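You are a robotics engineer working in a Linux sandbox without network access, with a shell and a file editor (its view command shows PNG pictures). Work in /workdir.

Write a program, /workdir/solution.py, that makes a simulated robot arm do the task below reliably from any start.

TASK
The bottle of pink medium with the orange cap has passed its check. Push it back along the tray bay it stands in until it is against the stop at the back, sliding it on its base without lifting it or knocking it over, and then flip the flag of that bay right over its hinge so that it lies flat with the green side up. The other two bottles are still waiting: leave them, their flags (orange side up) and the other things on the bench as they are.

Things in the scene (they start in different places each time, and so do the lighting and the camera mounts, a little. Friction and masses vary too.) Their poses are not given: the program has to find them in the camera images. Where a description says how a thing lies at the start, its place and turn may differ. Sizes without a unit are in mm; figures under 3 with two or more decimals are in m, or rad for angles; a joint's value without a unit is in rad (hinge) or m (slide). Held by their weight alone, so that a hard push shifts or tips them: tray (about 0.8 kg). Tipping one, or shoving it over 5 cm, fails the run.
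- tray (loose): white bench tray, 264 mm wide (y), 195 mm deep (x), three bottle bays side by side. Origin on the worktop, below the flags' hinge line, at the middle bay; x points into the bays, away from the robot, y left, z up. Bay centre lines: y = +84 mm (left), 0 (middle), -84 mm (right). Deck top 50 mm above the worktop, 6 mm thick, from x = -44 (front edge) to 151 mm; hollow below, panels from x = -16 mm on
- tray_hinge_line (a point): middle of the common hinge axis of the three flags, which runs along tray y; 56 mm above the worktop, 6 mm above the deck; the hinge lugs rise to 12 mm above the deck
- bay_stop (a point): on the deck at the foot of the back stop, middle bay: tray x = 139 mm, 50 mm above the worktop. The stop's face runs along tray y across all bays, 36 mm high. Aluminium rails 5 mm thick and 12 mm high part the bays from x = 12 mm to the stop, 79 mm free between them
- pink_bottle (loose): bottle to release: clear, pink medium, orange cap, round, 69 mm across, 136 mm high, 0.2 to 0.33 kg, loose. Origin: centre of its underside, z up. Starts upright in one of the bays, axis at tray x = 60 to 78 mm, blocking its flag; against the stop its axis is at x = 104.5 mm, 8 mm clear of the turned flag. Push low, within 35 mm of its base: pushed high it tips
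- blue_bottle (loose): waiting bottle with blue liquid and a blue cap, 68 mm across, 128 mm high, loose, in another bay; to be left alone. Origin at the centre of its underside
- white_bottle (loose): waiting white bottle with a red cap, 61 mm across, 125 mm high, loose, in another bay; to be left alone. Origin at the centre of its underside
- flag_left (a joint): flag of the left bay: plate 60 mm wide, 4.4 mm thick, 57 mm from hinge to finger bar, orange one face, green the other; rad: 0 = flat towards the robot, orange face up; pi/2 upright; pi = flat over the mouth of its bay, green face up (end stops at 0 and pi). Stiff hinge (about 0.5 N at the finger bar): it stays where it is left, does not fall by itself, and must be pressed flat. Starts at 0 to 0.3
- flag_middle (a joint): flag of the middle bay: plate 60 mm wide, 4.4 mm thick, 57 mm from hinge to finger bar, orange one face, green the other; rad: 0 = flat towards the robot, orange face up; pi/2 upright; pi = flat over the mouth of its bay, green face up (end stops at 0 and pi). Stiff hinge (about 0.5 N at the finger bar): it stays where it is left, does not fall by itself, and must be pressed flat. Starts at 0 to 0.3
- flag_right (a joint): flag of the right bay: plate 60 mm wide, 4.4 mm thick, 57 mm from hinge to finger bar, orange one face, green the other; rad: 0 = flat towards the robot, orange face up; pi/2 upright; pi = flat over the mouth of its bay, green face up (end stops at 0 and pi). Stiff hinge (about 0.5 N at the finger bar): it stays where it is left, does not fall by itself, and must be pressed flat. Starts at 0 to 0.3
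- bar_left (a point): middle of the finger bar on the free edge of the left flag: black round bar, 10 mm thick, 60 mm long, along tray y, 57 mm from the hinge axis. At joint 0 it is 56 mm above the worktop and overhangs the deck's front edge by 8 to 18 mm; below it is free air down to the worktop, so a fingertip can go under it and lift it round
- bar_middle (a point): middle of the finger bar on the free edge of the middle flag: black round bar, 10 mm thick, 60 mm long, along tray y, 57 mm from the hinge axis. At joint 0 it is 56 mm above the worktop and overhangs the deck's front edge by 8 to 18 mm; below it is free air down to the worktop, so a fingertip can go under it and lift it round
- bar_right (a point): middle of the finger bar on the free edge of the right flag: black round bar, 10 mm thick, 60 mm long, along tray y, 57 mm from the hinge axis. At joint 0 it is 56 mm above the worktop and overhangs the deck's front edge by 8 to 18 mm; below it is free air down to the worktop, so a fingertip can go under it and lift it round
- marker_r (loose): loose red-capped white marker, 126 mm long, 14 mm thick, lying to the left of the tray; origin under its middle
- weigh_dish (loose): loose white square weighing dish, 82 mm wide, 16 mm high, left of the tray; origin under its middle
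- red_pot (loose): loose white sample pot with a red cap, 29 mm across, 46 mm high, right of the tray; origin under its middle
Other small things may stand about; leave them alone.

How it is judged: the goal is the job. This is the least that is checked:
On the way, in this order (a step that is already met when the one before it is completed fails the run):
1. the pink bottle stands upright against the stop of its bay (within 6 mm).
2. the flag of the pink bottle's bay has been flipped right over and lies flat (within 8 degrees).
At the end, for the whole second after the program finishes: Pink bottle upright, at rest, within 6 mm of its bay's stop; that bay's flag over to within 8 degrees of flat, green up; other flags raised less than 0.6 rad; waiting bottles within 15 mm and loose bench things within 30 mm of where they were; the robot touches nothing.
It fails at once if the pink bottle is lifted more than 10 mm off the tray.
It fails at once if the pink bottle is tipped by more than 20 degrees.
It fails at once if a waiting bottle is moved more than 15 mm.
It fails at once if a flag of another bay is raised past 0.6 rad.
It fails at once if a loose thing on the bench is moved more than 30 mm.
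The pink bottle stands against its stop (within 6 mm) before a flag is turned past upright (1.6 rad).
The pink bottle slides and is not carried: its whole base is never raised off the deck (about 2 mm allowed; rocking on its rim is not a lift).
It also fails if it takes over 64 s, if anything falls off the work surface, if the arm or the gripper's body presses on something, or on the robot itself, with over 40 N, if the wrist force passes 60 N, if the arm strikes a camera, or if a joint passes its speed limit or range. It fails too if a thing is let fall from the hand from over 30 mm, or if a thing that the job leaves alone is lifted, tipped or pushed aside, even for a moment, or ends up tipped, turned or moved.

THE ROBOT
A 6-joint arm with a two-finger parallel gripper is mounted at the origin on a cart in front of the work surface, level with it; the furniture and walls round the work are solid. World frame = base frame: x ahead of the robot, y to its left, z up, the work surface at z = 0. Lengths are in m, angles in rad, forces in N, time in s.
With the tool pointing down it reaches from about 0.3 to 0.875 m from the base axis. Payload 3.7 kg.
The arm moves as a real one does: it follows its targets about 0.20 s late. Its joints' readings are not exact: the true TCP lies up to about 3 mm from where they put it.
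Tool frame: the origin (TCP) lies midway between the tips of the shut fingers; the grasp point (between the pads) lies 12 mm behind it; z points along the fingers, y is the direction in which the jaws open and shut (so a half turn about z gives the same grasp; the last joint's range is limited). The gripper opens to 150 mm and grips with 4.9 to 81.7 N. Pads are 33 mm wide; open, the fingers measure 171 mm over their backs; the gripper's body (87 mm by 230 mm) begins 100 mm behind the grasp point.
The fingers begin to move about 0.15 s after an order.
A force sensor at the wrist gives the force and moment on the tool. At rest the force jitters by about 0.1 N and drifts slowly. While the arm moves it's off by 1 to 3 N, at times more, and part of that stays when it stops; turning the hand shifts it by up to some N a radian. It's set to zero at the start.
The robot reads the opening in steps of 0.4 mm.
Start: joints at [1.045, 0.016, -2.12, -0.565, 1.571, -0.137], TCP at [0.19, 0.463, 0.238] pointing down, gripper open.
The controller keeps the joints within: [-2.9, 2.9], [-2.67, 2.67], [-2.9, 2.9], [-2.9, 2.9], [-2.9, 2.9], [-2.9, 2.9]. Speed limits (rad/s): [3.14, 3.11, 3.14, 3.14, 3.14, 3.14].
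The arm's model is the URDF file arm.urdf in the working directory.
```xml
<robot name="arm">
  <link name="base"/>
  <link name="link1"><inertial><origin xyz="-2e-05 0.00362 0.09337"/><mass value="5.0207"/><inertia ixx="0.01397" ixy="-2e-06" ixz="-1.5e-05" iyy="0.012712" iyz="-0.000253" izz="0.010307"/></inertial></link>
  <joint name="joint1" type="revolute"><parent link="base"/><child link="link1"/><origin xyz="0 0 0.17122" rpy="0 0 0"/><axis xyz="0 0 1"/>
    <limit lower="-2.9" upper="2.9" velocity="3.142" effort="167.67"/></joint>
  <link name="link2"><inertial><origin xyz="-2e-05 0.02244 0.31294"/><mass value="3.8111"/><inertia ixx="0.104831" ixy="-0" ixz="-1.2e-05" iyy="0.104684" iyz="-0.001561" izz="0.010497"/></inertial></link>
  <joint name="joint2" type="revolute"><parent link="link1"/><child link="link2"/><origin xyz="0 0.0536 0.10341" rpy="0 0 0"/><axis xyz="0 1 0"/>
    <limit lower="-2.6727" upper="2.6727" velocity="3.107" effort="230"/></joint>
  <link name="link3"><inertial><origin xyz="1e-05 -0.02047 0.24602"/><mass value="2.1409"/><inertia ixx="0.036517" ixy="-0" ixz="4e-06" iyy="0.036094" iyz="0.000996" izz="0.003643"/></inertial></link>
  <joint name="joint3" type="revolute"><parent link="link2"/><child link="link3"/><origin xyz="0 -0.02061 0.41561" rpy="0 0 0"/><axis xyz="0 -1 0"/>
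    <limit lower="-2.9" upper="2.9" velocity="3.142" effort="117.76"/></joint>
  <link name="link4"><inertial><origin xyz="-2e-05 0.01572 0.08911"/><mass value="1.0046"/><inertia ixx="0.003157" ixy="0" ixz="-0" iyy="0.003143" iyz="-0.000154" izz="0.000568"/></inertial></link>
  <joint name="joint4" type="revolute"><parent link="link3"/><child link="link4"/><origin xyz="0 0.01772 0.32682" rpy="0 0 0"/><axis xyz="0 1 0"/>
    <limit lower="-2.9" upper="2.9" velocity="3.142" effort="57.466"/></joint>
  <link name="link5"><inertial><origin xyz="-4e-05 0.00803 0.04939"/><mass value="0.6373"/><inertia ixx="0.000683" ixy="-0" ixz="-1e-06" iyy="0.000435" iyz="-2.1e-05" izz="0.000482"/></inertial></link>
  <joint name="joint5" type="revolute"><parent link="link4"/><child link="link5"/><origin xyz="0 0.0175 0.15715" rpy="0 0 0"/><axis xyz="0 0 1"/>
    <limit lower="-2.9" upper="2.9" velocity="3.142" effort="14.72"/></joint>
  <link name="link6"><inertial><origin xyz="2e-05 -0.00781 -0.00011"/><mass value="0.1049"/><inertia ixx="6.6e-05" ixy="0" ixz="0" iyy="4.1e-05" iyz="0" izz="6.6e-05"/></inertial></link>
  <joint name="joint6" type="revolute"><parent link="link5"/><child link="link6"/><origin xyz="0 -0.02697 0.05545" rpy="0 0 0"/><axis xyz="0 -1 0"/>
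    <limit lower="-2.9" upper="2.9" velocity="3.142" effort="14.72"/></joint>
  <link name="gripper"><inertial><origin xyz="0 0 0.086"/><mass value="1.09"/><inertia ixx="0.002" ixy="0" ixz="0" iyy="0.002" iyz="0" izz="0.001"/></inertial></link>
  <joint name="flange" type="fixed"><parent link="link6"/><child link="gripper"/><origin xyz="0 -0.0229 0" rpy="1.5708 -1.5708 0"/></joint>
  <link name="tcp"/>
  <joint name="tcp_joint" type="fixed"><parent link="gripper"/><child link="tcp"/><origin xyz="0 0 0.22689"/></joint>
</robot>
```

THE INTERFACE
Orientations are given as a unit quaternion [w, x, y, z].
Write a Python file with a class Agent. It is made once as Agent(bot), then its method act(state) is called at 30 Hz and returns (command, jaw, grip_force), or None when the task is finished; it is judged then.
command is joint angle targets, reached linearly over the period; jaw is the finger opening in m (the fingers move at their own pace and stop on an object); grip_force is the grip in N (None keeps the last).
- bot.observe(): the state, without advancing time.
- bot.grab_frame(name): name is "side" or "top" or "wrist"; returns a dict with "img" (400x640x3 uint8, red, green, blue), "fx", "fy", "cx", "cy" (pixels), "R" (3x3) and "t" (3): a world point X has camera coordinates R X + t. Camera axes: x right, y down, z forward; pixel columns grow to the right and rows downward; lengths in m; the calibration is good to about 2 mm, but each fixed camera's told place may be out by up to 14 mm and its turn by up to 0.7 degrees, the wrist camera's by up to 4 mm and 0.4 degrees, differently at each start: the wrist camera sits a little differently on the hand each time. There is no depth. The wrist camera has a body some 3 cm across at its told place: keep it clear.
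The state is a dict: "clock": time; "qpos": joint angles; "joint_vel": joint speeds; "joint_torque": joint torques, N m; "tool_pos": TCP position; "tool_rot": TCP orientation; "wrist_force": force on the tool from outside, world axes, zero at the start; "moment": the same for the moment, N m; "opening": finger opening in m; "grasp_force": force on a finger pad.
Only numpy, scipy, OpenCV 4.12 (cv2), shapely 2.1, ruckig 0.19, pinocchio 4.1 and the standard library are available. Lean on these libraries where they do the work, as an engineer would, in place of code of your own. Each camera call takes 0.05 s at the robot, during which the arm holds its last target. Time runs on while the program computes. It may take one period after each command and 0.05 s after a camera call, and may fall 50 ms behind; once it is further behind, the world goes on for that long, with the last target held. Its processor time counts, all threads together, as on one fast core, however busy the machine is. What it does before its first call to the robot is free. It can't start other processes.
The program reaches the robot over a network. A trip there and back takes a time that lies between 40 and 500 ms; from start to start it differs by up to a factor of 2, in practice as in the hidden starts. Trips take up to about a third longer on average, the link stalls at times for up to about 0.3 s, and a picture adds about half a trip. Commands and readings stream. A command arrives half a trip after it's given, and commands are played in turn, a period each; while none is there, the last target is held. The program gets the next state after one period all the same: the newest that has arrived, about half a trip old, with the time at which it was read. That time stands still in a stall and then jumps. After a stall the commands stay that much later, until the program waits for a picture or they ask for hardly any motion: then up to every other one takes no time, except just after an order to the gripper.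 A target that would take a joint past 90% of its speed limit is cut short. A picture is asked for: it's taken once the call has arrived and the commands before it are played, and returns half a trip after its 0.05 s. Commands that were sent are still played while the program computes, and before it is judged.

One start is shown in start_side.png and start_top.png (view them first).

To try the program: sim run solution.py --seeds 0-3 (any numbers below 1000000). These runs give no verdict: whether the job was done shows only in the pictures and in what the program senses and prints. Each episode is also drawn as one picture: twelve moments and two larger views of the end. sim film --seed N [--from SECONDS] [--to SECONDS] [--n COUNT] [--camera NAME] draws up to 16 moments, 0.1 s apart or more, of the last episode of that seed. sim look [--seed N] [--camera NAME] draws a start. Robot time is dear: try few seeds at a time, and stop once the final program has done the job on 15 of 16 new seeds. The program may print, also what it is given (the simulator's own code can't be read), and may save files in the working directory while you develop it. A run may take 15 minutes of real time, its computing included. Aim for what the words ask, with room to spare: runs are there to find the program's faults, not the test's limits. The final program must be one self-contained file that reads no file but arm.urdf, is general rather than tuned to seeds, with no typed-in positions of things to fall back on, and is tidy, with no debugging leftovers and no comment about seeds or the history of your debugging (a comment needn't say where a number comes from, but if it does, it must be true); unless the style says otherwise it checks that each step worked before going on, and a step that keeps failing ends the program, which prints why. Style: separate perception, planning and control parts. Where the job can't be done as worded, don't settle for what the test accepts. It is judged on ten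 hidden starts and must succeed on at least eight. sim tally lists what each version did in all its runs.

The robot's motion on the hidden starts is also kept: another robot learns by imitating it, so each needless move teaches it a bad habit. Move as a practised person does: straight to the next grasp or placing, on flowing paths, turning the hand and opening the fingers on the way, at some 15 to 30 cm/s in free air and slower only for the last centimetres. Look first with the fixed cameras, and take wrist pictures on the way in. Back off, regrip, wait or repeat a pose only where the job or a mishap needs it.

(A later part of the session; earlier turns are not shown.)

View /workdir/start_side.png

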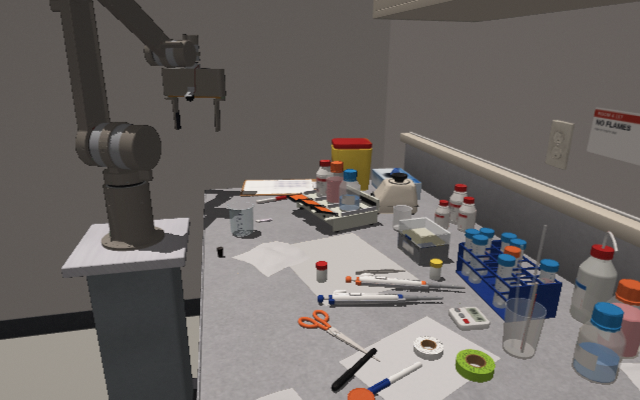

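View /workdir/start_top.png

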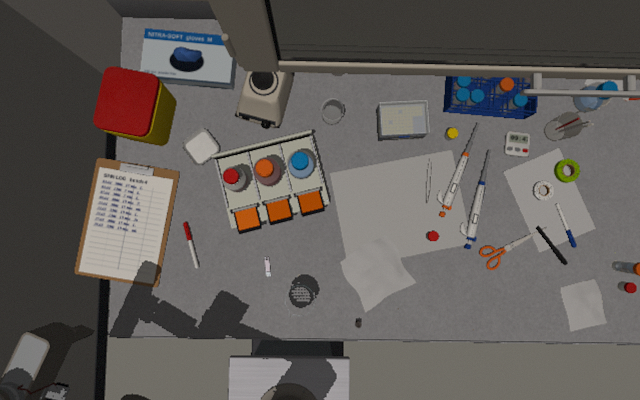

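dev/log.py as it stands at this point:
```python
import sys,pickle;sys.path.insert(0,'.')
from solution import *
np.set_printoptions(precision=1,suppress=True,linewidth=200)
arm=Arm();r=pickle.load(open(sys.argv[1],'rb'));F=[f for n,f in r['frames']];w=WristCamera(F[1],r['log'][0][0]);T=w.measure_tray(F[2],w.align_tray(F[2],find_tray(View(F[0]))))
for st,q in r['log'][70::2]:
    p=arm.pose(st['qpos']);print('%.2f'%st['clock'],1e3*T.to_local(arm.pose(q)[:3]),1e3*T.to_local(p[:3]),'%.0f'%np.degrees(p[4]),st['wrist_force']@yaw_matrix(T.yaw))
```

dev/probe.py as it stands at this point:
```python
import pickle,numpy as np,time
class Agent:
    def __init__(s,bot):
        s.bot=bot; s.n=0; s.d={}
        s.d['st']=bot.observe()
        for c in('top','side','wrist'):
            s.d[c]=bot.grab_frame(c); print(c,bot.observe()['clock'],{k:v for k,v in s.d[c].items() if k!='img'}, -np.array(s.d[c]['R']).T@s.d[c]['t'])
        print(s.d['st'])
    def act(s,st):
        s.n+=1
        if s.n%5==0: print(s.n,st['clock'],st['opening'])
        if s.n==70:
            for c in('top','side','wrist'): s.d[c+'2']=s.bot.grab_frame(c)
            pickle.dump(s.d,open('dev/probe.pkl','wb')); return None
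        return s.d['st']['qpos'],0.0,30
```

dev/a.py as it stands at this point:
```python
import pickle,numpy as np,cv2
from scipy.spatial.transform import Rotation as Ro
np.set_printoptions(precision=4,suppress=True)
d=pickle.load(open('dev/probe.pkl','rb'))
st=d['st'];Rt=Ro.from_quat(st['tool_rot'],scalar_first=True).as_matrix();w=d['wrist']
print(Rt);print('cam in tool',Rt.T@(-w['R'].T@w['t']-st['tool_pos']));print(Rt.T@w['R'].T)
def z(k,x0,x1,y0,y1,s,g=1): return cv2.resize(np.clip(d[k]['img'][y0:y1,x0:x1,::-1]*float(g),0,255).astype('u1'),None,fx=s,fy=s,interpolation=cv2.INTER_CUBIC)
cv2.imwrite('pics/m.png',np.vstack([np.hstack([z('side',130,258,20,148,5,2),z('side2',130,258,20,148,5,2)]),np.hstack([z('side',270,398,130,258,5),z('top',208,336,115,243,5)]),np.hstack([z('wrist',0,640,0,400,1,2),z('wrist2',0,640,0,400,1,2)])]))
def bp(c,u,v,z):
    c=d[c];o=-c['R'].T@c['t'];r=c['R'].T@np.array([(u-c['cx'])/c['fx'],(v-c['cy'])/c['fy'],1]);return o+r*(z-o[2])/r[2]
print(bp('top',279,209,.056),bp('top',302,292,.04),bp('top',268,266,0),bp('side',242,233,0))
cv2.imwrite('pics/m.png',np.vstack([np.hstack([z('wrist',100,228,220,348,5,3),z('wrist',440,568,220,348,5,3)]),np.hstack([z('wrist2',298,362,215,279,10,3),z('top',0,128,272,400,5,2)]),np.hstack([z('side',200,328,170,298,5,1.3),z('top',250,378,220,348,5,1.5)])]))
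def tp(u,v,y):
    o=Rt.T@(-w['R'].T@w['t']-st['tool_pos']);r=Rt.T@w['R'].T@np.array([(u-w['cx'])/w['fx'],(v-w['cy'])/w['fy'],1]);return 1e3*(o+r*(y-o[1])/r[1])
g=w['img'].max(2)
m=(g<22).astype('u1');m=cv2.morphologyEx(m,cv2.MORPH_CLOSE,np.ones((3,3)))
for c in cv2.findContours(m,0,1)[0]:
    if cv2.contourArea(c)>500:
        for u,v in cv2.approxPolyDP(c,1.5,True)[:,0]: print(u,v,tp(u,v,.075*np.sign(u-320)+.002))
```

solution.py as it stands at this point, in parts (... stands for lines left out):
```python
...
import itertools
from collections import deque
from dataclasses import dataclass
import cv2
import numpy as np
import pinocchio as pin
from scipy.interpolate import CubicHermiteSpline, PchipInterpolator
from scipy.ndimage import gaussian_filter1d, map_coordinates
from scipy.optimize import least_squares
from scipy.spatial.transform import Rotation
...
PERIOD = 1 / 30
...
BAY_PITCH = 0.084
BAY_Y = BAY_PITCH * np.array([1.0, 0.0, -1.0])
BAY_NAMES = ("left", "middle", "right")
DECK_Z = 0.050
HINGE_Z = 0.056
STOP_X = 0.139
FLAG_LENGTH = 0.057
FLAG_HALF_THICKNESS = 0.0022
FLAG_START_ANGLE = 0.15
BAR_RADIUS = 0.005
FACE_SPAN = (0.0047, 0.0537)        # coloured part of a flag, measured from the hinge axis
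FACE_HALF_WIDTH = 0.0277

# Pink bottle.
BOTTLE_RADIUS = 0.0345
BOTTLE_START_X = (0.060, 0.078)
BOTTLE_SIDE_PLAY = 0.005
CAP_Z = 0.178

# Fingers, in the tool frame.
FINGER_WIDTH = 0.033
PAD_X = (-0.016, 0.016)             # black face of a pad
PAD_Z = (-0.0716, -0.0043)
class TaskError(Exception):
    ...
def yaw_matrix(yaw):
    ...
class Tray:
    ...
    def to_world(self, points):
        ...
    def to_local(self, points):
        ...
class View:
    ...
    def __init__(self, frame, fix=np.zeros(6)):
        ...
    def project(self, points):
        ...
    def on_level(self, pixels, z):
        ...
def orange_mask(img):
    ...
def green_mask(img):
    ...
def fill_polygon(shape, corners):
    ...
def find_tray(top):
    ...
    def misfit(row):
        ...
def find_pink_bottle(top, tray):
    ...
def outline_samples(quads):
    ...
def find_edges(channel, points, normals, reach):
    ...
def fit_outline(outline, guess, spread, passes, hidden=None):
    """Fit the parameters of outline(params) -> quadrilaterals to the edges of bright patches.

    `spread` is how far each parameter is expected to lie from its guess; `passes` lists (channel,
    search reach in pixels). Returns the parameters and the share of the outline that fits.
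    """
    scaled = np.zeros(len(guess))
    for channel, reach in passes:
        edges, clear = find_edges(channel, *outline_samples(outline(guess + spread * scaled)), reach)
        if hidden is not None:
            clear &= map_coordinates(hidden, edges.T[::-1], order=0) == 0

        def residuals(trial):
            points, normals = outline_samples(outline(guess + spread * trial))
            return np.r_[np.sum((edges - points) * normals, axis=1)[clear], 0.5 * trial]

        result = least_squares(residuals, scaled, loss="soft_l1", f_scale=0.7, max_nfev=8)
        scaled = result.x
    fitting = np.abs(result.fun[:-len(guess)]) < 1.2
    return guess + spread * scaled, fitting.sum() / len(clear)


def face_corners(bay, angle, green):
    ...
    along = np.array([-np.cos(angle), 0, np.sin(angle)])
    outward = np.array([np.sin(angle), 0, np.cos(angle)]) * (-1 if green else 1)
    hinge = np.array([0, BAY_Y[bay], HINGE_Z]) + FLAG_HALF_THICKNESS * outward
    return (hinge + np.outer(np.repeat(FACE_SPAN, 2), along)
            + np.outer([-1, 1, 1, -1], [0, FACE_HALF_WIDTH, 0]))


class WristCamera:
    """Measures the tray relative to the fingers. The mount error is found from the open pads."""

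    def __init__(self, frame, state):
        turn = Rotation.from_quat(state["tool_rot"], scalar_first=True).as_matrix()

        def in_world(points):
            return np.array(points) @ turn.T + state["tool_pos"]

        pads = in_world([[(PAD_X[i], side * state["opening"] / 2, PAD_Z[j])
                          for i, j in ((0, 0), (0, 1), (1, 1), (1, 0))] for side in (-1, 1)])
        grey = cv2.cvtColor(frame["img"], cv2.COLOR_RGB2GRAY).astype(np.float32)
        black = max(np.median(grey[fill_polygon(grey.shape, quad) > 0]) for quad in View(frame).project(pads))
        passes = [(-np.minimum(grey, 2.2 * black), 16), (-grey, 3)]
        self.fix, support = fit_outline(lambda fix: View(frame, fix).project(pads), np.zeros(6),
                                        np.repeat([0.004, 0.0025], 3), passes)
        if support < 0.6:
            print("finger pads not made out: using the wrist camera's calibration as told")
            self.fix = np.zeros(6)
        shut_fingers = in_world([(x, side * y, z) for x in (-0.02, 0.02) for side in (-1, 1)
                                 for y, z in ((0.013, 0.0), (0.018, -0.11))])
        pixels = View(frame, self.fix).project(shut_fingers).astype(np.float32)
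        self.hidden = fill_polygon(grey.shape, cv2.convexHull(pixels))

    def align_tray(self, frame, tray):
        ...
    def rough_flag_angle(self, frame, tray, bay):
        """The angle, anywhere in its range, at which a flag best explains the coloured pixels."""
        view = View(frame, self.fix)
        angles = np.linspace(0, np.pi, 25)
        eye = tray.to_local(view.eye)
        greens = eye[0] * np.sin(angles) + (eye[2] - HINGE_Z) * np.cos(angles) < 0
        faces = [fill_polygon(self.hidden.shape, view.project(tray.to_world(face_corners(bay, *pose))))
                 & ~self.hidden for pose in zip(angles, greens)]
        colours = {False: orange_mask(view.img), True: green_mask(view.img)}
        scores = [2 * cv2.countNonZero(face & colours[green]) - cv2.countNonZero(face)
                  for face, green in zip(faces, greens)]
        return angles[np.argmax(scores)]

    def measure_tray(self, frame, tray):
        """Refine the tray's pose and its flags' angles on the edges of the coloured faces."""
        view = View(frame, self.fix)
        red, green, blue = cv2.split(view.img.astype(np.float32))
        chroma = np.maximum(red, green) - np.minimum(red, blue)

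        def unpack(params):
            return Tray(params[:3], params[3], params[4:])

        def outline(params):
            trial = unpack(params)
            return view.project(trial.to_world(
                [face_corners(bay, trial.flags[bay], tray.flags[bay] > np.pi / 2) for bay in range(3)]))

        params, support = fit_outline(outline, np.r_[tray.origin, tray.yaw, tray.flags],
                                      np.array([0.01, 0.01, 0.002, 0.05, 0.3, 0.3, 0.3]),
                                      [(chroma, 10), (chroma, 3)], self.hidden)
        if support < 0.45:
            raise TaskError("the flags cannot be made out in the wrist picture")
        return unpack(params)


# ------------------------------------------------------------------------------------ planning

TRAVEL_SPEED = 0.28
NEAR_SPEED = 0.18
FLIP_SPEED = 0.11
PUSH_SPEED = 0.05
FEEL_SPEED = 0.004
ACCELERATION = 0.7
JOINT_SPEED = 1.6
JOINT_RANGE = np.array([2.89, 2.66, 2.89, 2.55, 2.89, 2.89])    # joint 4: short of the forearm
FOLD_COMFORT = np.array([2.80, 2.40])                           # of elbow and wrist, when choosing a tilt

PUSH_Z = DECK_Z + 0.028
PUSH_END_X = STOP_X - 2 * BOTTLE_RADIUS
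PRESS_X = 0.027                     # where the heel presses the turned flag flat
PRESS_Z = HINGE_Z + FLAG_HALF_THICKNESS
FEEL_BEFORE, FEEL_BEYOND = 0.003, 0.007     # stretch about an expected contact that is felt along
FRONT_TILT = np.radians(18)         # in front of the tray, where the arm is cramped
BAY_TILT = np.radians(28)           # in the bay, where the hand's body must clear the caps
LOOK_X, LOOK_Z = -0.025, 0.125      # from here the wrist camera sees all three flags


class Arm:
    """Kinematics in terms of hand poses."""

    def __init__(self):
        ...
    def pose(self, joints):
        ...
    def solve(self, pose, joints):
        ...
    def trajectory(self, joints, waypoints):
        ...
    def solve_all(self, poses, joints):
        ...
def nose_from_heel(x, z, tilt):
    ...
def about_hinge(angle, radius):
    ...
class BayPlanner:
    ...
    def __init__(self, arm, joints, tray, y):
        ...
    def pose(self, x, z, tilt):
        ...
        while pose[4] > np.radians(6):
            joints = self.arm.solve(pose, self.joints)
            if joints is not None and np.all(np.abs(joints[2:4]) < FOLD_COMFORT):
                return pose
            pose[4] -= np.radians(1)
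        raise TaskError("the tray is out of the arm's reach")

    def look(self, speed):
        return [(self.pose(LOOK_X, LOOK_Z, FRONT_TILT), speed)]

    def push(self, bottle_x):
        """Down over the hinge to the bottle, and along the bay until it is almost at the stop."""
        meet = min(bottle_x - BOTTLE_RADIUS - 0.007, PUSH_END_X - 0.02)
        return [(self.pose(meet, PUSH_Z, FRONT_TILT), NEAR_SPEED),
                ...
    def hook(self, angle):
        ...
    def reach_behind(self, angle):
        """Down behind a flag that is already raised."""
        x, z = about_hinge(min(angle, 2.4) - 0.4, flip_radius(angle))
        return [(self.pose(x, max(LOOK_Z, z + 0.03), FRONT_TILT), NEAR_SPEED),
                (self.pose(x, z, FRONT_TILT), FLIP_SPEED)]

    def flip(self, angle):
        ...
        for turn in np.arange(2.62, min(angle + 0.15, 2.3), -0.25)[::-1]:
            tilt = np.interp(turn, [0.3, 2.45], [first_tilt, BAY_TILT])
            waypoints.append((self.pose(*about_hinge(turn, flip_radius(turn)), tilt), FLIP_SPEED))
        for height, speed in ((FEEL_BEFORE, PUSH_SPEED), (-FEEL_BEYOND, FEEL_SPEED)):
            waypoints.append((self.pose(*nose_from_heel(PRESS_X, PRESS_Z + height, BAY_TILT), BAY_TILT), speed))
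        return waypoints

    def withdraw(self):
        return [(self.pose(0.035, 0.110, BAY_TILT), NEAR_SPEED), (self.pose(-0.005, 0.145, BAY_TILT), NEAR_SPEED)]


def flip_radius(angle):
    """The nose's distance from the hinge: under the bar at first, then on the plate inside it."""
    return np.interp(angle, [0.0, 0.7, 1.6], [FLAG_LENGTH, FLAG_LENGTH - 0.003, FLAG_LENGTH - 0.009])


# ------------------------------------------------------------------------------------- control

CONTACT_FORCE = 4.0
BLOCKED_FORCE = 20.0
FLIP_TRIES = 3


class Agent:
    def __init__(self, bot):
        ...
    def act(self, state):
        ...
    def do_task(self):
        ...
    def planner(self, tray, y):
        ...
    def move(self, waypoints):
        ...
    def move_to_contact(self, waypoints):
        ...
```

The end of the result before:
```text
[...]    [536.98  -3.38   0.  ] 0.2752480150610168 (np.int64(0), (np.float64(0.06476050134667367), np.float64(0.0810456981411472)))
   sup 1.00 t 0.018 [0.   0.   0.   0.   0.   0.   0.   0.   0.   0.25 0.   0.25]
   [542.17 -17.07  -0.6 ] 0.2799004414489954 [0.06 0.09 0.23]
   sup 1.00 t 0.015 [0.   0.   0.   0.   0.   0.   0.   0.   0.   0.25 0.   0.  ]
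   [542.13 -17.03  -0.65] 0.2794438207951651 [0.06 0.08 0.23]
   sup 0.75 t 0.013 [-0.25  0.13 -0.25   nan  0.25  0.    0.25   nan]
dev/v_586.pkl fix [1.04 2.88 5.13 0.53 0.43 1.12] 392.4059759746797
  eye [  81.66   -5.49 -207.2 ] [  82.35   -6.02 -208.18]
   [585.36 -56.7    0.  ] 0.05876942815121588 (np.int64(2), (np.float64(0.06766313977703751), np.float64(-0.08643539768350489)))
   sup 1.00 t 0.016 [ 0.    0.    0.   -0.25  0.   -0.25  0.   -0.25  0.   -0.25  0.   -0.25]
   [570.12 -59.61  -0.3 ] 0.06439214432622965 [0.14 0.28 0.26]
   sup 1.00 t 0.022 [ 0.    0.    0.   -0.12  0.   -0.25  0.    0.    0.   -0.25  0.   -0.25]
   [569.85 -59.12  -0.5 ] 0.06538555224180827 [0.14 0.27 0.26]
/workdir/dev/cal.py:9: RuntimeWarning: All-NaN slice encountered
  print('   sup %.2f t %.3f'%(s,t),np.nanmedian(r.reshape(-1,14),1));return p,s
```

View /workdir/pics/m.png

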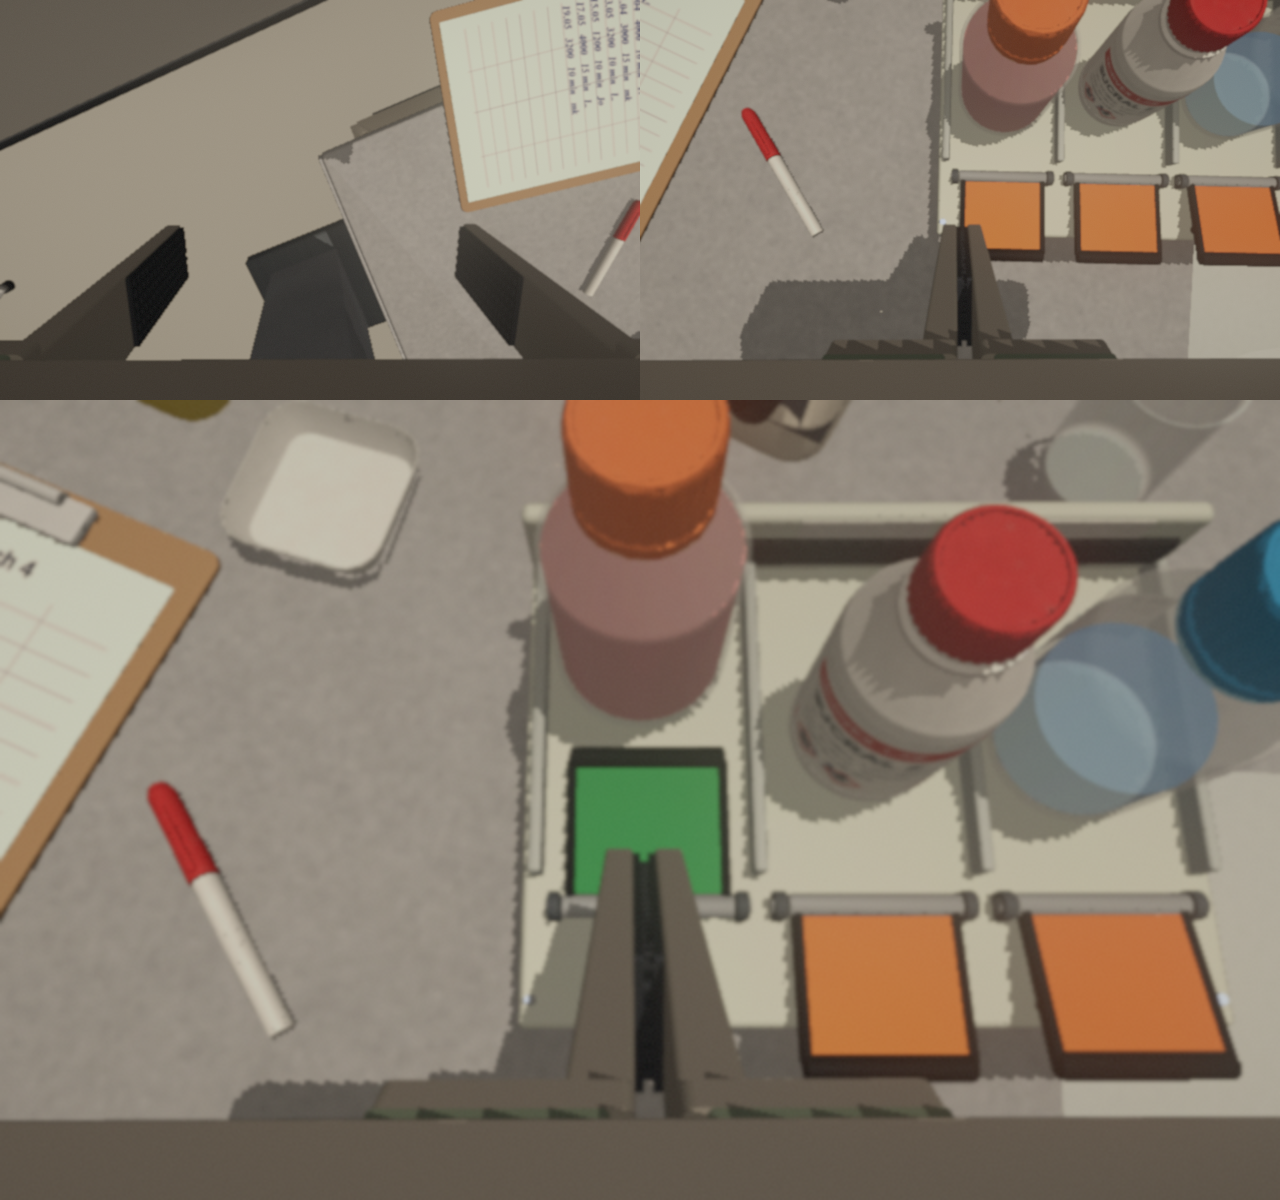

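```bash
cd /workdir; python - <<'E'
s=open('solution.py').read()
a=s.index("        black = max(np.median");b=s.index("        self.fix, support")
s=s[:a]+'''        black = [np.median(grey[fill_polygon(grey.shape, quad) > 0]) for quad in View(frame).project(pads)]
        dark = -np.clip(cv2.blur(grey, (3, 3)) - np.repeat(black, grey.shape[1] // 2), 4, 12)
        passes = [(dark, 16), (dark, 6), (-grey, 3)]
'''+s[b:]
s=s.replace("map_coordinates(hidden, edges.T[::-1], order=0) == 0","map_coordinates(hidden, edges.T[::-1], order=0, cval=255) == 0")
open('solution.py','w').write(s)
E
mkdir -p dev/looks; for s in $(seq 10 29); do for c in top wrist; do f=$(sim look --seed $s --camera $c | awk '{print $2}'); mv $f dev/looks/${c}_$s.png; done; done
cat > dev/looks.py <<'E'
import sys,pickle;sys.path.insert(0,'.')
import solution as S
from solution import *
np.set_printoptions(precision=1,suppress=True,linewidth=200)
d=pickle.load(open('dev/probe.pkl','rb'));orig=S.fit_outline;sup=[0]
def fo(*a):
    p,sup[0]=orig(*a);return p,sup[0]
S.fit_outline=fo;ims=[]
for s in range(10,30):
    f={c:dict(d[c],img=cv2.imread(f'dev/looks/{c}_{s}.png')[...,::-1].copy()) for c in('top','wrist')}
    w=WristCamera(f['wrist'],d['st']);v=View(f['top']);im=v.img[100:260,190:430,::-1].copy();ims.append(np.hstack([im,cv2.cvtColor(orange_mask(v.img)[100:260,190:430],cv2.COLOR_GRAY2BGR)]))
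    try:T=find_tray(v);b,p=find_pink_bottle(v,T);print(s,'%.2f'%sup[0],w.fix*1e3,T.origin*1e3,'%.2f'%T.yaw,b,np.array(p)*1e3)
    except TaskError as e:print(s,e)
cv2.imwrite('pics/m.png',np.vstack([np.hstack(ims[i:i+4]) for i in range(0,20,4)]))
E
python dev/looks.py; python dev/log.py dev/r_43903.pkl | awk '$1>5.8&&$1<6.1||$1>10.8&&$1<11.1'
```

View /workdir/pics/m.png

```text
10 0.97 [ 0.2 -1.7 -2.1 -2.1 -0.5  2.6] [558.3 -88.2   0. ] -0.19 1 [64.9 -0.8]
11 0.75 [-0.8  3.4  2.2  1.2  0.1  2. ] [544.1 -70.4   0. ] -0.29 2 [ 73.  -84.5]
12 0.73 [ 1.2 -1.7  1.   0.1 -2.5 -2.8] [565.3 -37.5   0. ] 0.20 0 [74.6 80.8]
13 0.97 [ 4.   5.6  1.3  1.3 -1.1 -1.6] [550. -58.   0.] -0.03 1 [72.3  2.6]
14 0.77 [ 1.9 -0.1 -1.3  0.9 -0.2  0.1] [530.5 -16.4   0. ] 0.23 1 [70.8  0.4]
finger pads not made out: using the wrist camera's calibration as told
15 0.50 [0. 0. 0. 0. 0. 0.] [551.  -17.8   0. ] -0.27 1 [69.2  4.1]
finger pads not made out: using the wrist camera's calibration as told
16 0.50 [0. 0. 0. 0. 0. 0.] [525.4 -24.8   0. ] -0.09 0 [70.1 81.2]
17 0.75 [ 0.2  2.   5.4 -0.5 -3.7 -3.1] [ 542.2 -114.2    0. ] -0.07 2 [ 60.2 -83.4]
18 0.95 [ 1.5  1.4  3.3  0.6  0.9 -1.9] [521.8  23.    0. ] -0.25 2 [ 75.1 -79.4]
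19 0.62 [ 2.9  2.2  2.8 -2.3 -0.9  0. ] [512.9  -6.8   0. ] -0.24 0 [63.8 83.5]
20 0.89 [-1.8  1.2 -2.  -0.1 -2.1 -1.3] [577.8   9.6   0. ] 0.03 1 [70.  -2.2]
finger pads not made out: using the wrist camera's calibration as told
21 0.58 [0. 0. 0. 0. 0. 0.] [551.8 -34.7   0. ] -0.27 2 [ 76.3 -84.2]
22 0.62 [ 1.4  0.5 -1.5  0.8 -1.1  1.4] [524.5  10.3   0. ] -0.21 1 [70.3  0.9]
23 0.77 [-1.   1.7  4.9  0.6 -0.8 -2.8] [555.3 -27.7   0. ] -0.26 2 [ 60. -85.]
finger pads not made out: using the wrist camera's calibration as told
24 0.50 [0. 0. 0. 0. 0. 0.] [590.9 -65.9   0. ] -0.21 2 [ 74.4 -82.7]
25 0.86 [ 2.1 -3.5 -2.4 -1.7 -0.2  0.1] [522.4 -95.2   0. ] -0.10 1 [60.7 -3.7]
26 0.72 [-0.8 -1.7  3.6 -0.3  1.  -0.3] [ 543.9 -119.8    0. ] -0.00 0 [74.2 82.8]
27 0.74 [ 3.   3.7  1.7  2.2 -2.3  1. ] [554.   -0.9   0. ] 0.25 2 [ 70.9 -84.3]
28 0.74 [ 5.2  0.3  2.4 -1.3 -3.5  0.7] [589.9 109.8   0. ] -0.26 2 [ 76.8 -86.9]
29 0.75 [ 1.9 -1.  -3.4  0.8  0.6 -1.2] [513.9 -86.1   0. ] -0.14 2 [ 75.4 -81.9]
5.83 [74.  83.9 77.9] [72.7 83.9 77.5] 24 [-2.5  0.1  1.1]
5.90 [74.3 83.9 77.9] [73.  83.9 77.5] 24 [-2.5  0.3  1. ]
5.97 [74.6 83.9 77.9] [73.2 83.9 77.4] 24 [-3.5  0.5  1.5]
6.03 [74.8 83.9 77.9] [73.4 83.9 77.4] 24 [-4.6  0.1  2.4]
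10.83 [56.7 86.8 72.7] [56.7 86.8 73.9] 28 [-0.2  0.   0.4]
10.90 [56.7 86.8 72.4] [56.7 86.8 73.7] 28 [-0.   0.1  0.7]
10.97 [56.7 86.8 72.1] [56.7 86.8 73.5] 28 [-0.4  0.3  1.7]
11.03 [56.7 86.8 71.8] [56.8 86.8 73.4] 28 [-1.5  0.6  3.3]
11.09 [56.6 86.8 72. ] [56.8 86.8 73.3] 28 [-2.6  0.6  4.8]
```

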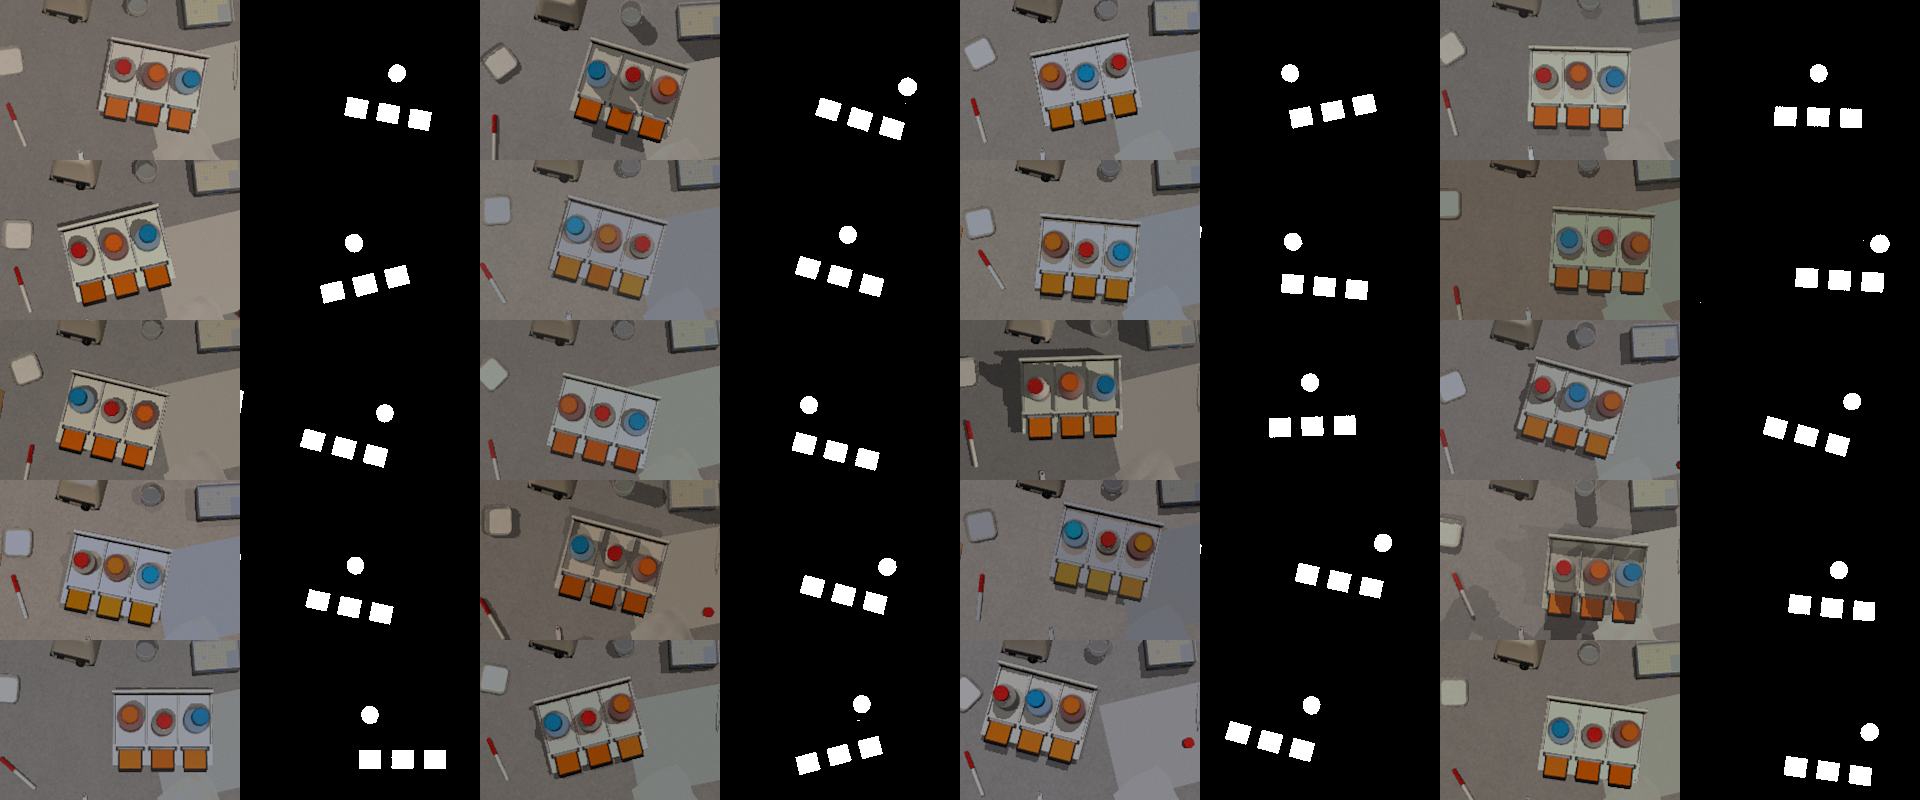

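```bash
cd /workdir; cat > dev/pads.py <<'E'
import sys,pickle;sys.path.insert(0,'.')
import solution as S
from solution import *
np.set_printoptions(precision=1,suppress=True,linewidth=200)
d=pickle.load(open('dev/probe.pkl','rb'));orig=S.fit_outline;L={}
def fo(*a):
    p,s=orig(*a);L['q']=a[0](p);L['p']=p;L['s']=s;return p,s
S.fit_outline=fo;ims=[]
for s in range(10,30):
    img=cv2.imread(f'dev/looks/wrist_{s}.png');w=WristCamera(dict(d['wrist'],img=img[...,::-1].copy()),d['st'])
    t=cv2.imread(f'dev/looks/top_{s}.png')[100:260,200:430];m=cv2.erode(orange_mask(t[...,::-1].copy()),np.ones((5,5)))>0;h=cv2.cvtColor(t,cv2.COLOR_BGR2HSV)[m]
    print(s,'%.2f'%L['s'],L['p']*1e3,'hsv',np.percentile(h,2,axis=0),np.percentile(h,98,axis=0))
    if s in(15,16,19,21,22,24,17,28):
        im=cv2.resize(cv2.convertScaleAbs(img,alpha=2.5),None,fx=2,fy=2)
        for u in outline_samples(L['q'])[0]:cv2.circle(im,tuple(np.round(u*2+.5).astype(int).tolist()),1,(0,0,255),-1)
        ims.append(im[420:720,220:1100])
cv2.imwrite('pics/m.png',np.vstack([np.hstack(ims[i:i+2]) for i in range(0,8,2)]))
E
python dev/pads.py
```

View /workdir/pics/m.png

```text
10 0.97 [ 0.2 -1.7 -2.1 -2.1 -0.5  2.6] hsv [ 10. 198. 164.] [ 12. 218. 176.]
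11 0.75 [-0.8  3.4  2.2  1.2  0.1  2. ] hsv [ 11. 223. 151.] [ 13. 255. 162.]
12 0.73 [ 1.2 -1.7  1.   0.1 -2.5 -2.8] hsv [ 14. 214. 148.] [ 17. 255. 153.]
13 0.97 [ 4.   5.6  1.3  1.3 -1.1 -1.6] hsv [ 11. 195. 163.] [ 13. 218. 169.]
14 0.77 [ 1.9 -0.1 -1.3  0.9 -0.2  0.1] hsv [ 11. 223. 150.] [ 14. 255. 179.]
finger pads not made out: using the wrist camera's calibration as told
15 0.50 [-1.5 -1.7  0.6 -3.1 -2.3 -2.2] hsv [ 14.  162.9 135. ] [ 20. 197. 140.]
finger pads not made out: using the wrist camera's calibration as told
16 0.50 [ 0.1  1.5  2.1 -0.5  0.3 -1.2] hsv [ 15. 209. 140.] [ 18. 235. 145.]
17 0.75 [ 0.2  2.   5.4 -0.5 -3.7 -3.1] hsv [ 12. 191. 127.] [ 14. 212. 133.]
18 0.95 [ 1.5  1.4  3.3  0.6  0.9 -1.9] hsv [ 11. 224. 160.] [ 13. 255. 168.]
19 0.62 [ 2.9  2.2  2.8 -2.3 -0.9  0. ] hsv [ 10. 193. 141.] [ 12.  222.1 147. ]
20 0.89 [-1.8  1.2 -2.  -0.1 -2.1 -1.3] hsv [ 11. 223. 147.] [ 14. 255. 157.]
finger pads not made out: using the wrist camera's calibration as told
21 0.58 [ 2.   2.5  1.3  0.2 -2.9 -1.5] hsv [ 12. 187. 143.] [ 15.6 209.  148. ]
22 0.62 [ 1.4  0.5 -1.5  0.8 -1.1  1.4] hsv [ 16.  209.9 144. ] [ 20. 255. 149.]
23 0.77 [-1.   1.7  4.9  0.6 -0.8 -2.8] hsv [ 10.  227.7 130.9] [ 13. 255. 150.]
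finger pads not made out: using the wrist camera's calibration as told
24 0.50 [ 2.9 -1.4 -2.4 -2.7 -5.2  0.1] hsv [ 17. 164. 117.] [ 22. 219. 123.]
25 0.86 [ 2.1 -3.5 -2.4 -1.7 -0.2  0.1] hsv [  9. 178. 103.] [ 13. 215. 166.]
26 0.72 [-0.8 -1.7  3.6 -0.3  1.  -0.3] hsv [ 12. 195. 147.] [ 15. 217. 153.]
27 0.74 [ 3.   3.7  1.7  2.2 -2.3  1. ] hsv [ 13. 217. 137.] [ 16. 255. 142.]
28 0.74 [ 5.2  0.3  2.4 -1.3 -3.5  0.7] hsv [ 13. 210. 150.] [ 16. 245. 155.]
29 0.75 [ 1.9 -1.  -3.4  0.8  0.6 -1.2] hsv [ 12. 221. 155.] [ 15. 255. 160.]
```

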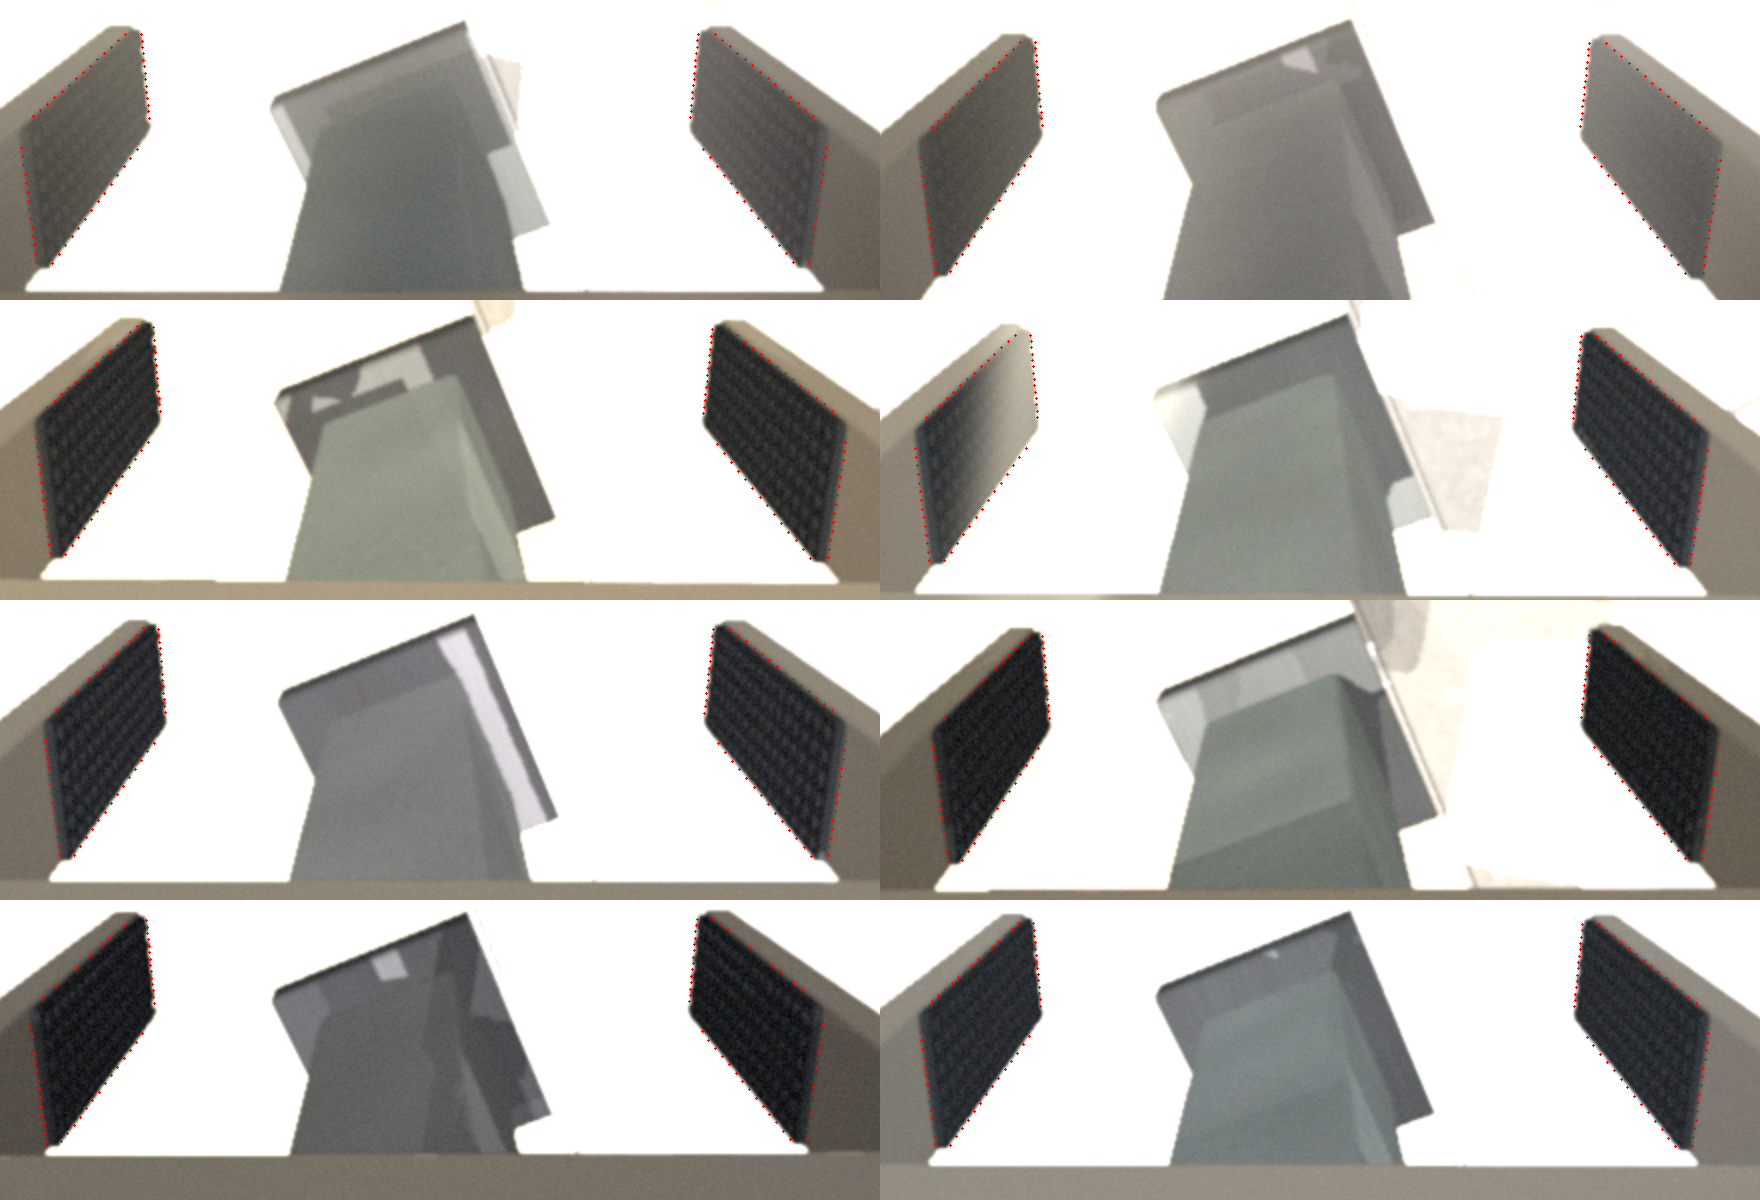

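```bash
cd /workdir; python - <<'E'
s=open('solution.py').read()
s=s.replace("if support < 0.6:","if support < 0.4:")
s=s.replace('''        return unpack(params)

''','''        return unpack(params)

    def bottle_x(self, frame, tray, bay):
        """Tray x of the pink bottle's axis, from where the pink begins along the bay's floor."""
        view = View(frame, self.fix)
        red, green, _ = cv2.split(view.img.astype(np.float32))
        pinkness = np.maximum(red - green, 0) / (red + 10)
        xs = np.arange(0.015, 0.085, 0.00025)
        floor = [[(x, BAY_Y[bay] + y, DECK_Z) for x in xs] for y in np.linspace(-0.004, 0.004, 5)]
        pixels = view.project(tray.to_world(floor))
        profile = map_coordinates(pinkness, [pixels[..., 1], pixels[..., 0]], order=1).mean(axis=0)
        return xs[gaussian_filter1d(profile, 4, order=1, mode="nearest").argmax()] + LIQUID_RADIUS

''')
s=s.replace("BOTTLE_RADIUS = 0.0345\n","BOTTLE_RADIUS = 0.0345\nLIQUID_RADIUS = 0.033\n")
s=s.replace("FEEL_SPEED = 0.004","FEEL_SPEED = 0.005")
a=s.index("    def withdraw(self)");b=s.index("def flip_radius")
s=s[:a]+'''    def withdraw(self):
        """Out along the fingers, and on to where the wrist camera sees the result."""
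        pose = self.arm.pose(self.joints)
        (x, _, z), tilt = self.tray.to_local(pose[:3]), pose[4]
        return [(self.pose(x - 0.04 * np.sin(tilt), z + 0.04 * np.cos(tilt), tilt), NEAR_SPEED),
                (self.pose(*CHECK_SPOT, tilt), NEAR_SPEED)]


'''+s[b:]
s=s.replace('''    def look(self, speed):
        return [(self.pose(LOOK_X, LOOK_Z, FRONT_TILT), speed)]''','''    def approach(self):
        return [(self.pose(*LOOK_SPOT, FRONT_TILT), TRAVEL_SPEED)]''')
s=s.replace("LOOK_X, LOOK_Z = -0.025, 0.125      # from here the wrist camera sees all three flags","LOOK_SPOT = (-0.025, 0.125)         # on the way in; the wrist camera sees the flags from here\nCHECK_SPOT = (-0.005, 0.145)        # clear of a flag at any angle")
s=s.replace("max(LOOK_Z, z + 0.03)","CHECK_SPOT[1]")
s=s[:s.index("CONTACT_FORCE = 4.0")]+'''CONTACT_FORCE = 3.0
BLOCKED_FORCE = 25.0
REACTION_STEPS = 20                 # commands given before their effect is surely sensed
BOTTLE_HOME_X = STOP_X - BOTTLE_RADIUS
BOTTLE_TOLERANCE = 0.004
FLAG_TOLERANCE = np.radians(5)
TRIES = 3


class Agent:
    def __init__(self, bot):
        self.bot = bot
        self.arm = Arm()
        self.state = self.target = None
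        self.camera = self.tray = self.bay = None
        self.script = self.do_task()

    def act(self, state):
        self.state = state
        try:
            self.target = next(self.script)
        except StopIteration:
            return None
        except TaskError as error:
            print(f"giving up: {error}")
            return None
        return self.target, 0.0, 20.0

    def do_task(self):
        self.target = np.array(self.state["qpos"])
        top = View(self.bot.grab_frame("top"))
        self.tray = find_tray(top)
        self.bay, (bottle_x, bottle_y) = find_pink_bottle(top, self.tray)
        self.camera = WristCamera(self.bot.grab_frame("wrist"), self.state)

        yield from self.move_freely(self.planner(bottle_y).approach())
        frame = self.bot.grab_frame("wrist")
        self.tray = self.camera.measure_tray(frame, self.camera.align_tray(frame, self.tray))

        yield from self.push_bottle(bottle_x, bottle_y)
        bottle_x = yield from self.flip_flag()
        if bottle_x < BOTTLE_HOME_X - BOTTLE_TOLERANCE:
            raise TaskError("the flag is over, but the bottle is not seen at its stop")
        print(f"done: the bottle in the {BAY_NAMES[self.bay]} bay is at its stop and its flag is green")

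    def push_bottle(self, bottle_x, bottle_y):
        """Push until the stop is felt; if it is not, look where the bottle has got to."""
        for _ in range(TRIES):
            if (yield from self.move_to_contact(self.planner(bottle_y).push(bottle_x))):
                return
            bottle_x = yield from self.inspect()
            print(f"stop not felt; the bottle is {1e3 * (BOTTLE_HOME_X - bottle_x):.0f} mm short of it")
            if bottle_x > BOTTLE_HOME_X - BOTTLE_TOLERANCE:
                return
        raise TaskError("the bottle does not reach its stop")

    def flip_flag(self):
        """Flip until the flag is seen to lie flat; returns the bottle's x from that last look."""
        for _ in range(TRIES):
            yield from self.move_to_contact(self.planner(BAY_Y[self.bay]).flip(self.tray.flags[self.bay]))
            bottle_x = yield from self.inspect()
            short = np.pi - self.tray.flags[self.bay]
            if short < FLAG_TOLERANCE:
                return bottle_x
            print(f"the flag is {np.degrees(short):.0f} degrees short of flat")
        raise TaskError("the flag does not lie flat")

    def inspect(self):
        """Withdraw and measure the tray and its flags afresh; returns the bottle's x."""
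        yield from self.move_freely(self.planner(BAY_Y[self.bay]).withdraw())
        frame = self.bot.grab_frame("wrist")
        self.tray.flags[self.bay] = self.camera.rough_flag_angle(frame, self.tray, self.bay)
        self.tray = self.camera.measure_tray(frame, self.tray)
        return self.camera.bottle_x(frame, self.tray, self.bay)

    def planner(self, y):
        return BayPlanner(self.arm, self.target, self.tray, y)

    def follow(self, waypoints, touching=lambda: False):
        """Follow a path until it has "ended" or "touched"; if "blocked", back out the way it came."""
        path = self.arm.trajectory(self.target, waypoints)
        for step, target in enumerate(path):
            if touching():
                return "touched"
            if step > REACTION_STEPS and np.linalg.norm(self.state["wrist_force"]) > BLOCKED_FORCE:
                yield from reversed(path[step - REACTION_STEPS:step])
                return "blocked"
            yield target
        return "ended"

    def move_freely(self, waypoints):
        if (yield from self.follow(waypoints)) == "blocked":
            raise TaskError("the hand met something in what should be free air")

    def move_to_contact(self, waypoints):
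        """Follow a path and feel along its last leg; returns whether firm contact was made there."""
        start, end = waypoints[-2][0][:3], waypoints[-1][0][:3]
        direction = (end - start) / np.linalg.norm(end - start)
        before = deque([0.0], maxlen=8)
        feeling = False

        def touching():
            nonlocal feeling
            resistance = -self.state["wrist_force"] @ direction
            if not feeling:
                before.append(resistance)
                sensed, ordered = (self.arm.pose(joints)[:3] for joints in (self.state["qpos"], self.target))
                leg = np.linalg.norm(end - start)
                feeling = max(np.linalg.norm(sensed - end) - 0.001, np.linalg.norm(ordered - end)) < leg
            return feeling and resistance > np.median(before) + CONTACT_FORCE

        return (yield from self.follow(waypoints, touching)) == "touched"
'''
# the face turned towards the camera decides which colour is fitted
s=s.replace('''        eye = tray.to_local(view.eye)
        greens = eye[0] * np.sin(angles) + (eye[2] - HINGE_Z) * np.cos(angles) < 0
''','''        greens = shows_green(view, tray, angles)
''').replace('''class WristCamera:''','''def shows_green(view, tray, angles):
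    """Whether a flag at each of these angles turns its green face to the camera."""
    eye = tray.to_local(view.eye)
    return eye[0] * np.sin(angles) + (eye[2] - HINGE_Z) * np.cos(angles) < 0


class WristCamera:''').replace("tray.flags[bay] > np.pi / 2)","greens[bay])").replace("np.minimum(red, blue)\n","np.minimum(red, blue)\n        greens = shows_green(view, tray, tray.flags)\n")
open('solution.py','w').write(s)
E
cat >> dev/tail.py <<'E'
    def move_to_contact(s,w):
        n=len(s._log); r=yield from super().move_to_contact(w); T=s.tray
        L=[(T.to_local(s.arm.pose(st['qpos'])[:3]),st['wrist_force']@yaw_matrix(T.yaw),s.arm.pose(st['qpos'])[4]) for st,_ in s._log[n+18:]]
        f=[np.linalg.norm(f) for p,f,_ in L if p[0]<.045]
        print('contact',r,'t',s.state['clock'],(L[-1][0]*1e3).round(1),'maxF before %.1f'%max(f+[0]),'mintilt %.0f'%np.degrees(min(l[2] for l in L))); return r
    def inspect(s):
        o,y,f=s.tray.origin.copy(),s.tray.yaw,s.tray.flags.copy(); r=yield from super().inspect(); T=s.tray
        print('tray',(o*1e3).round(1),round(y,2),'moved',((T.origin-o)@yaw_matrix(y)*1e3).round(1),round(T.yaw-y,3),'flags',f.round(2),T.flags.round(2),'bottle %.1f'%(r*1e3)); return r
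E
cat solution.py dev/tail.py > dev/run.py; sim run dev/run.py --seeds 17-21 | grep -v drawn
```

```text
seed 17: ran (14.23 s)
  peaks (forces smoothed over 0.04 s; joint_speed as a share of its limit): {'wrist_N': 16.98, 'joint_speed': 0.27}
  printed:
    contact True t 7.0167 [ 73.1 -81.8  77.9] maxF before 1.5 mintilt 18
    contact True t 11.7833 [ 56.2 -84.   73.2] maxF before 2.8 mintilt 18
    tray [ 509.7 -123.6   -0.8] -0.07 moved [ 0.2 -0.8 -0.5] 0.002 flags [0.18 0.   0.04] [0.18 0.01 3.19] bottle 108.3
    done: the bottle in the right bay is at its stop and its flag is green
    log 54532
seed 18: ran (14.02 s)
  peaks (forces smoothed over 0.04 s; joint_speed as a share of its limit): {'wrist_N': 15.75, 'joint_speed': 0.43}
  printed:
    contact True t 6.3833 [ 73.2 -83.1  77.7] maxF before 2.6 mintilt 18
    contact True t 11.5833 [ 56.3 -83.9  71.5] maxF before 3.4 mintilt 7
    tray [501.3  20.1   0. ] -0.24 moved [-1.4  0.4  0.4] 0.0 flags [0.2  0.2  0.19] [0.2 0.2 3.2] bottle 107.5
    done: the bottle in the right bay is at its stop and its flag is green
    log 19216
seed 19: ran (13.09 s)
  peaks (forces smoothed over 0.04 s; joint_speed as a share of its limit): {'wrist_N': 12.52, 'joint_speed': 0.26}
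  printed:
    contact True t 6.175 [72.8 83.3 77.4] maxF before 1.9 mintilt 18
    contact True t 10.7417 [56.2 84.  73.4] maxF before 2.6 mintilt 16
    tray [495.  -25.1  -0.9] -0.26 moved [-2.1  0.3  1.6] 0.001 flags [0.19 0.2  0.27] [3.18 0.18 0.26] bottle 108.0
    done: the bottle in the left bay is at its stop and its flag is green
    log 12725
seed 20: ran (13.42 s)
  peaks (forces smoothed over 0.04 s; joint_speed as a share of its limit): {'wrist_N': 11.98, 'joint_speed': 0.25}
  printed:
    contact True t 6.4167 [73.5  0.5 77.9] maxF before 2.1 mintilt 18
    contact True t 11.0833 [56.2  0.  73.4] maxF before 3.4 mintilt 18
    tray [558.1 -17.8  -1.1] 0.02 moved [-0.1 -0.4  0.1] 0.0 flags [0.01 0.08 0.04] [0.01 3.22 0.04] bottle 107.8
    done: the bottle in the middle bay is at its stop and its flag is green
    log 10407
seed 21: ran (13.44 s)
  peaks (forces smoothed over 0.04 s; joint_speed as a share of its limit): {'wrist_N': 13.74, 'joint_speed': 0.23}
  printed:
    contact True t 6.4417 [ 73.8 -87.3  77.9] maxF before 1.7 mintilt 18
    contact True t 11.05 [ 56.2 -84.   73.8] maxF before 2.7 mintilt 17
    tray [549.4 -61.1  -1.4] -0.24 moved [-0.3 -0.3 -0.3] -0.002 flags [0.05 0.28 0.12] [0.05 0.3  3.18] bottle 108.5
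    done: the bottle in the right bay is at its stop and its flag is green
    log 93659
5 run
```

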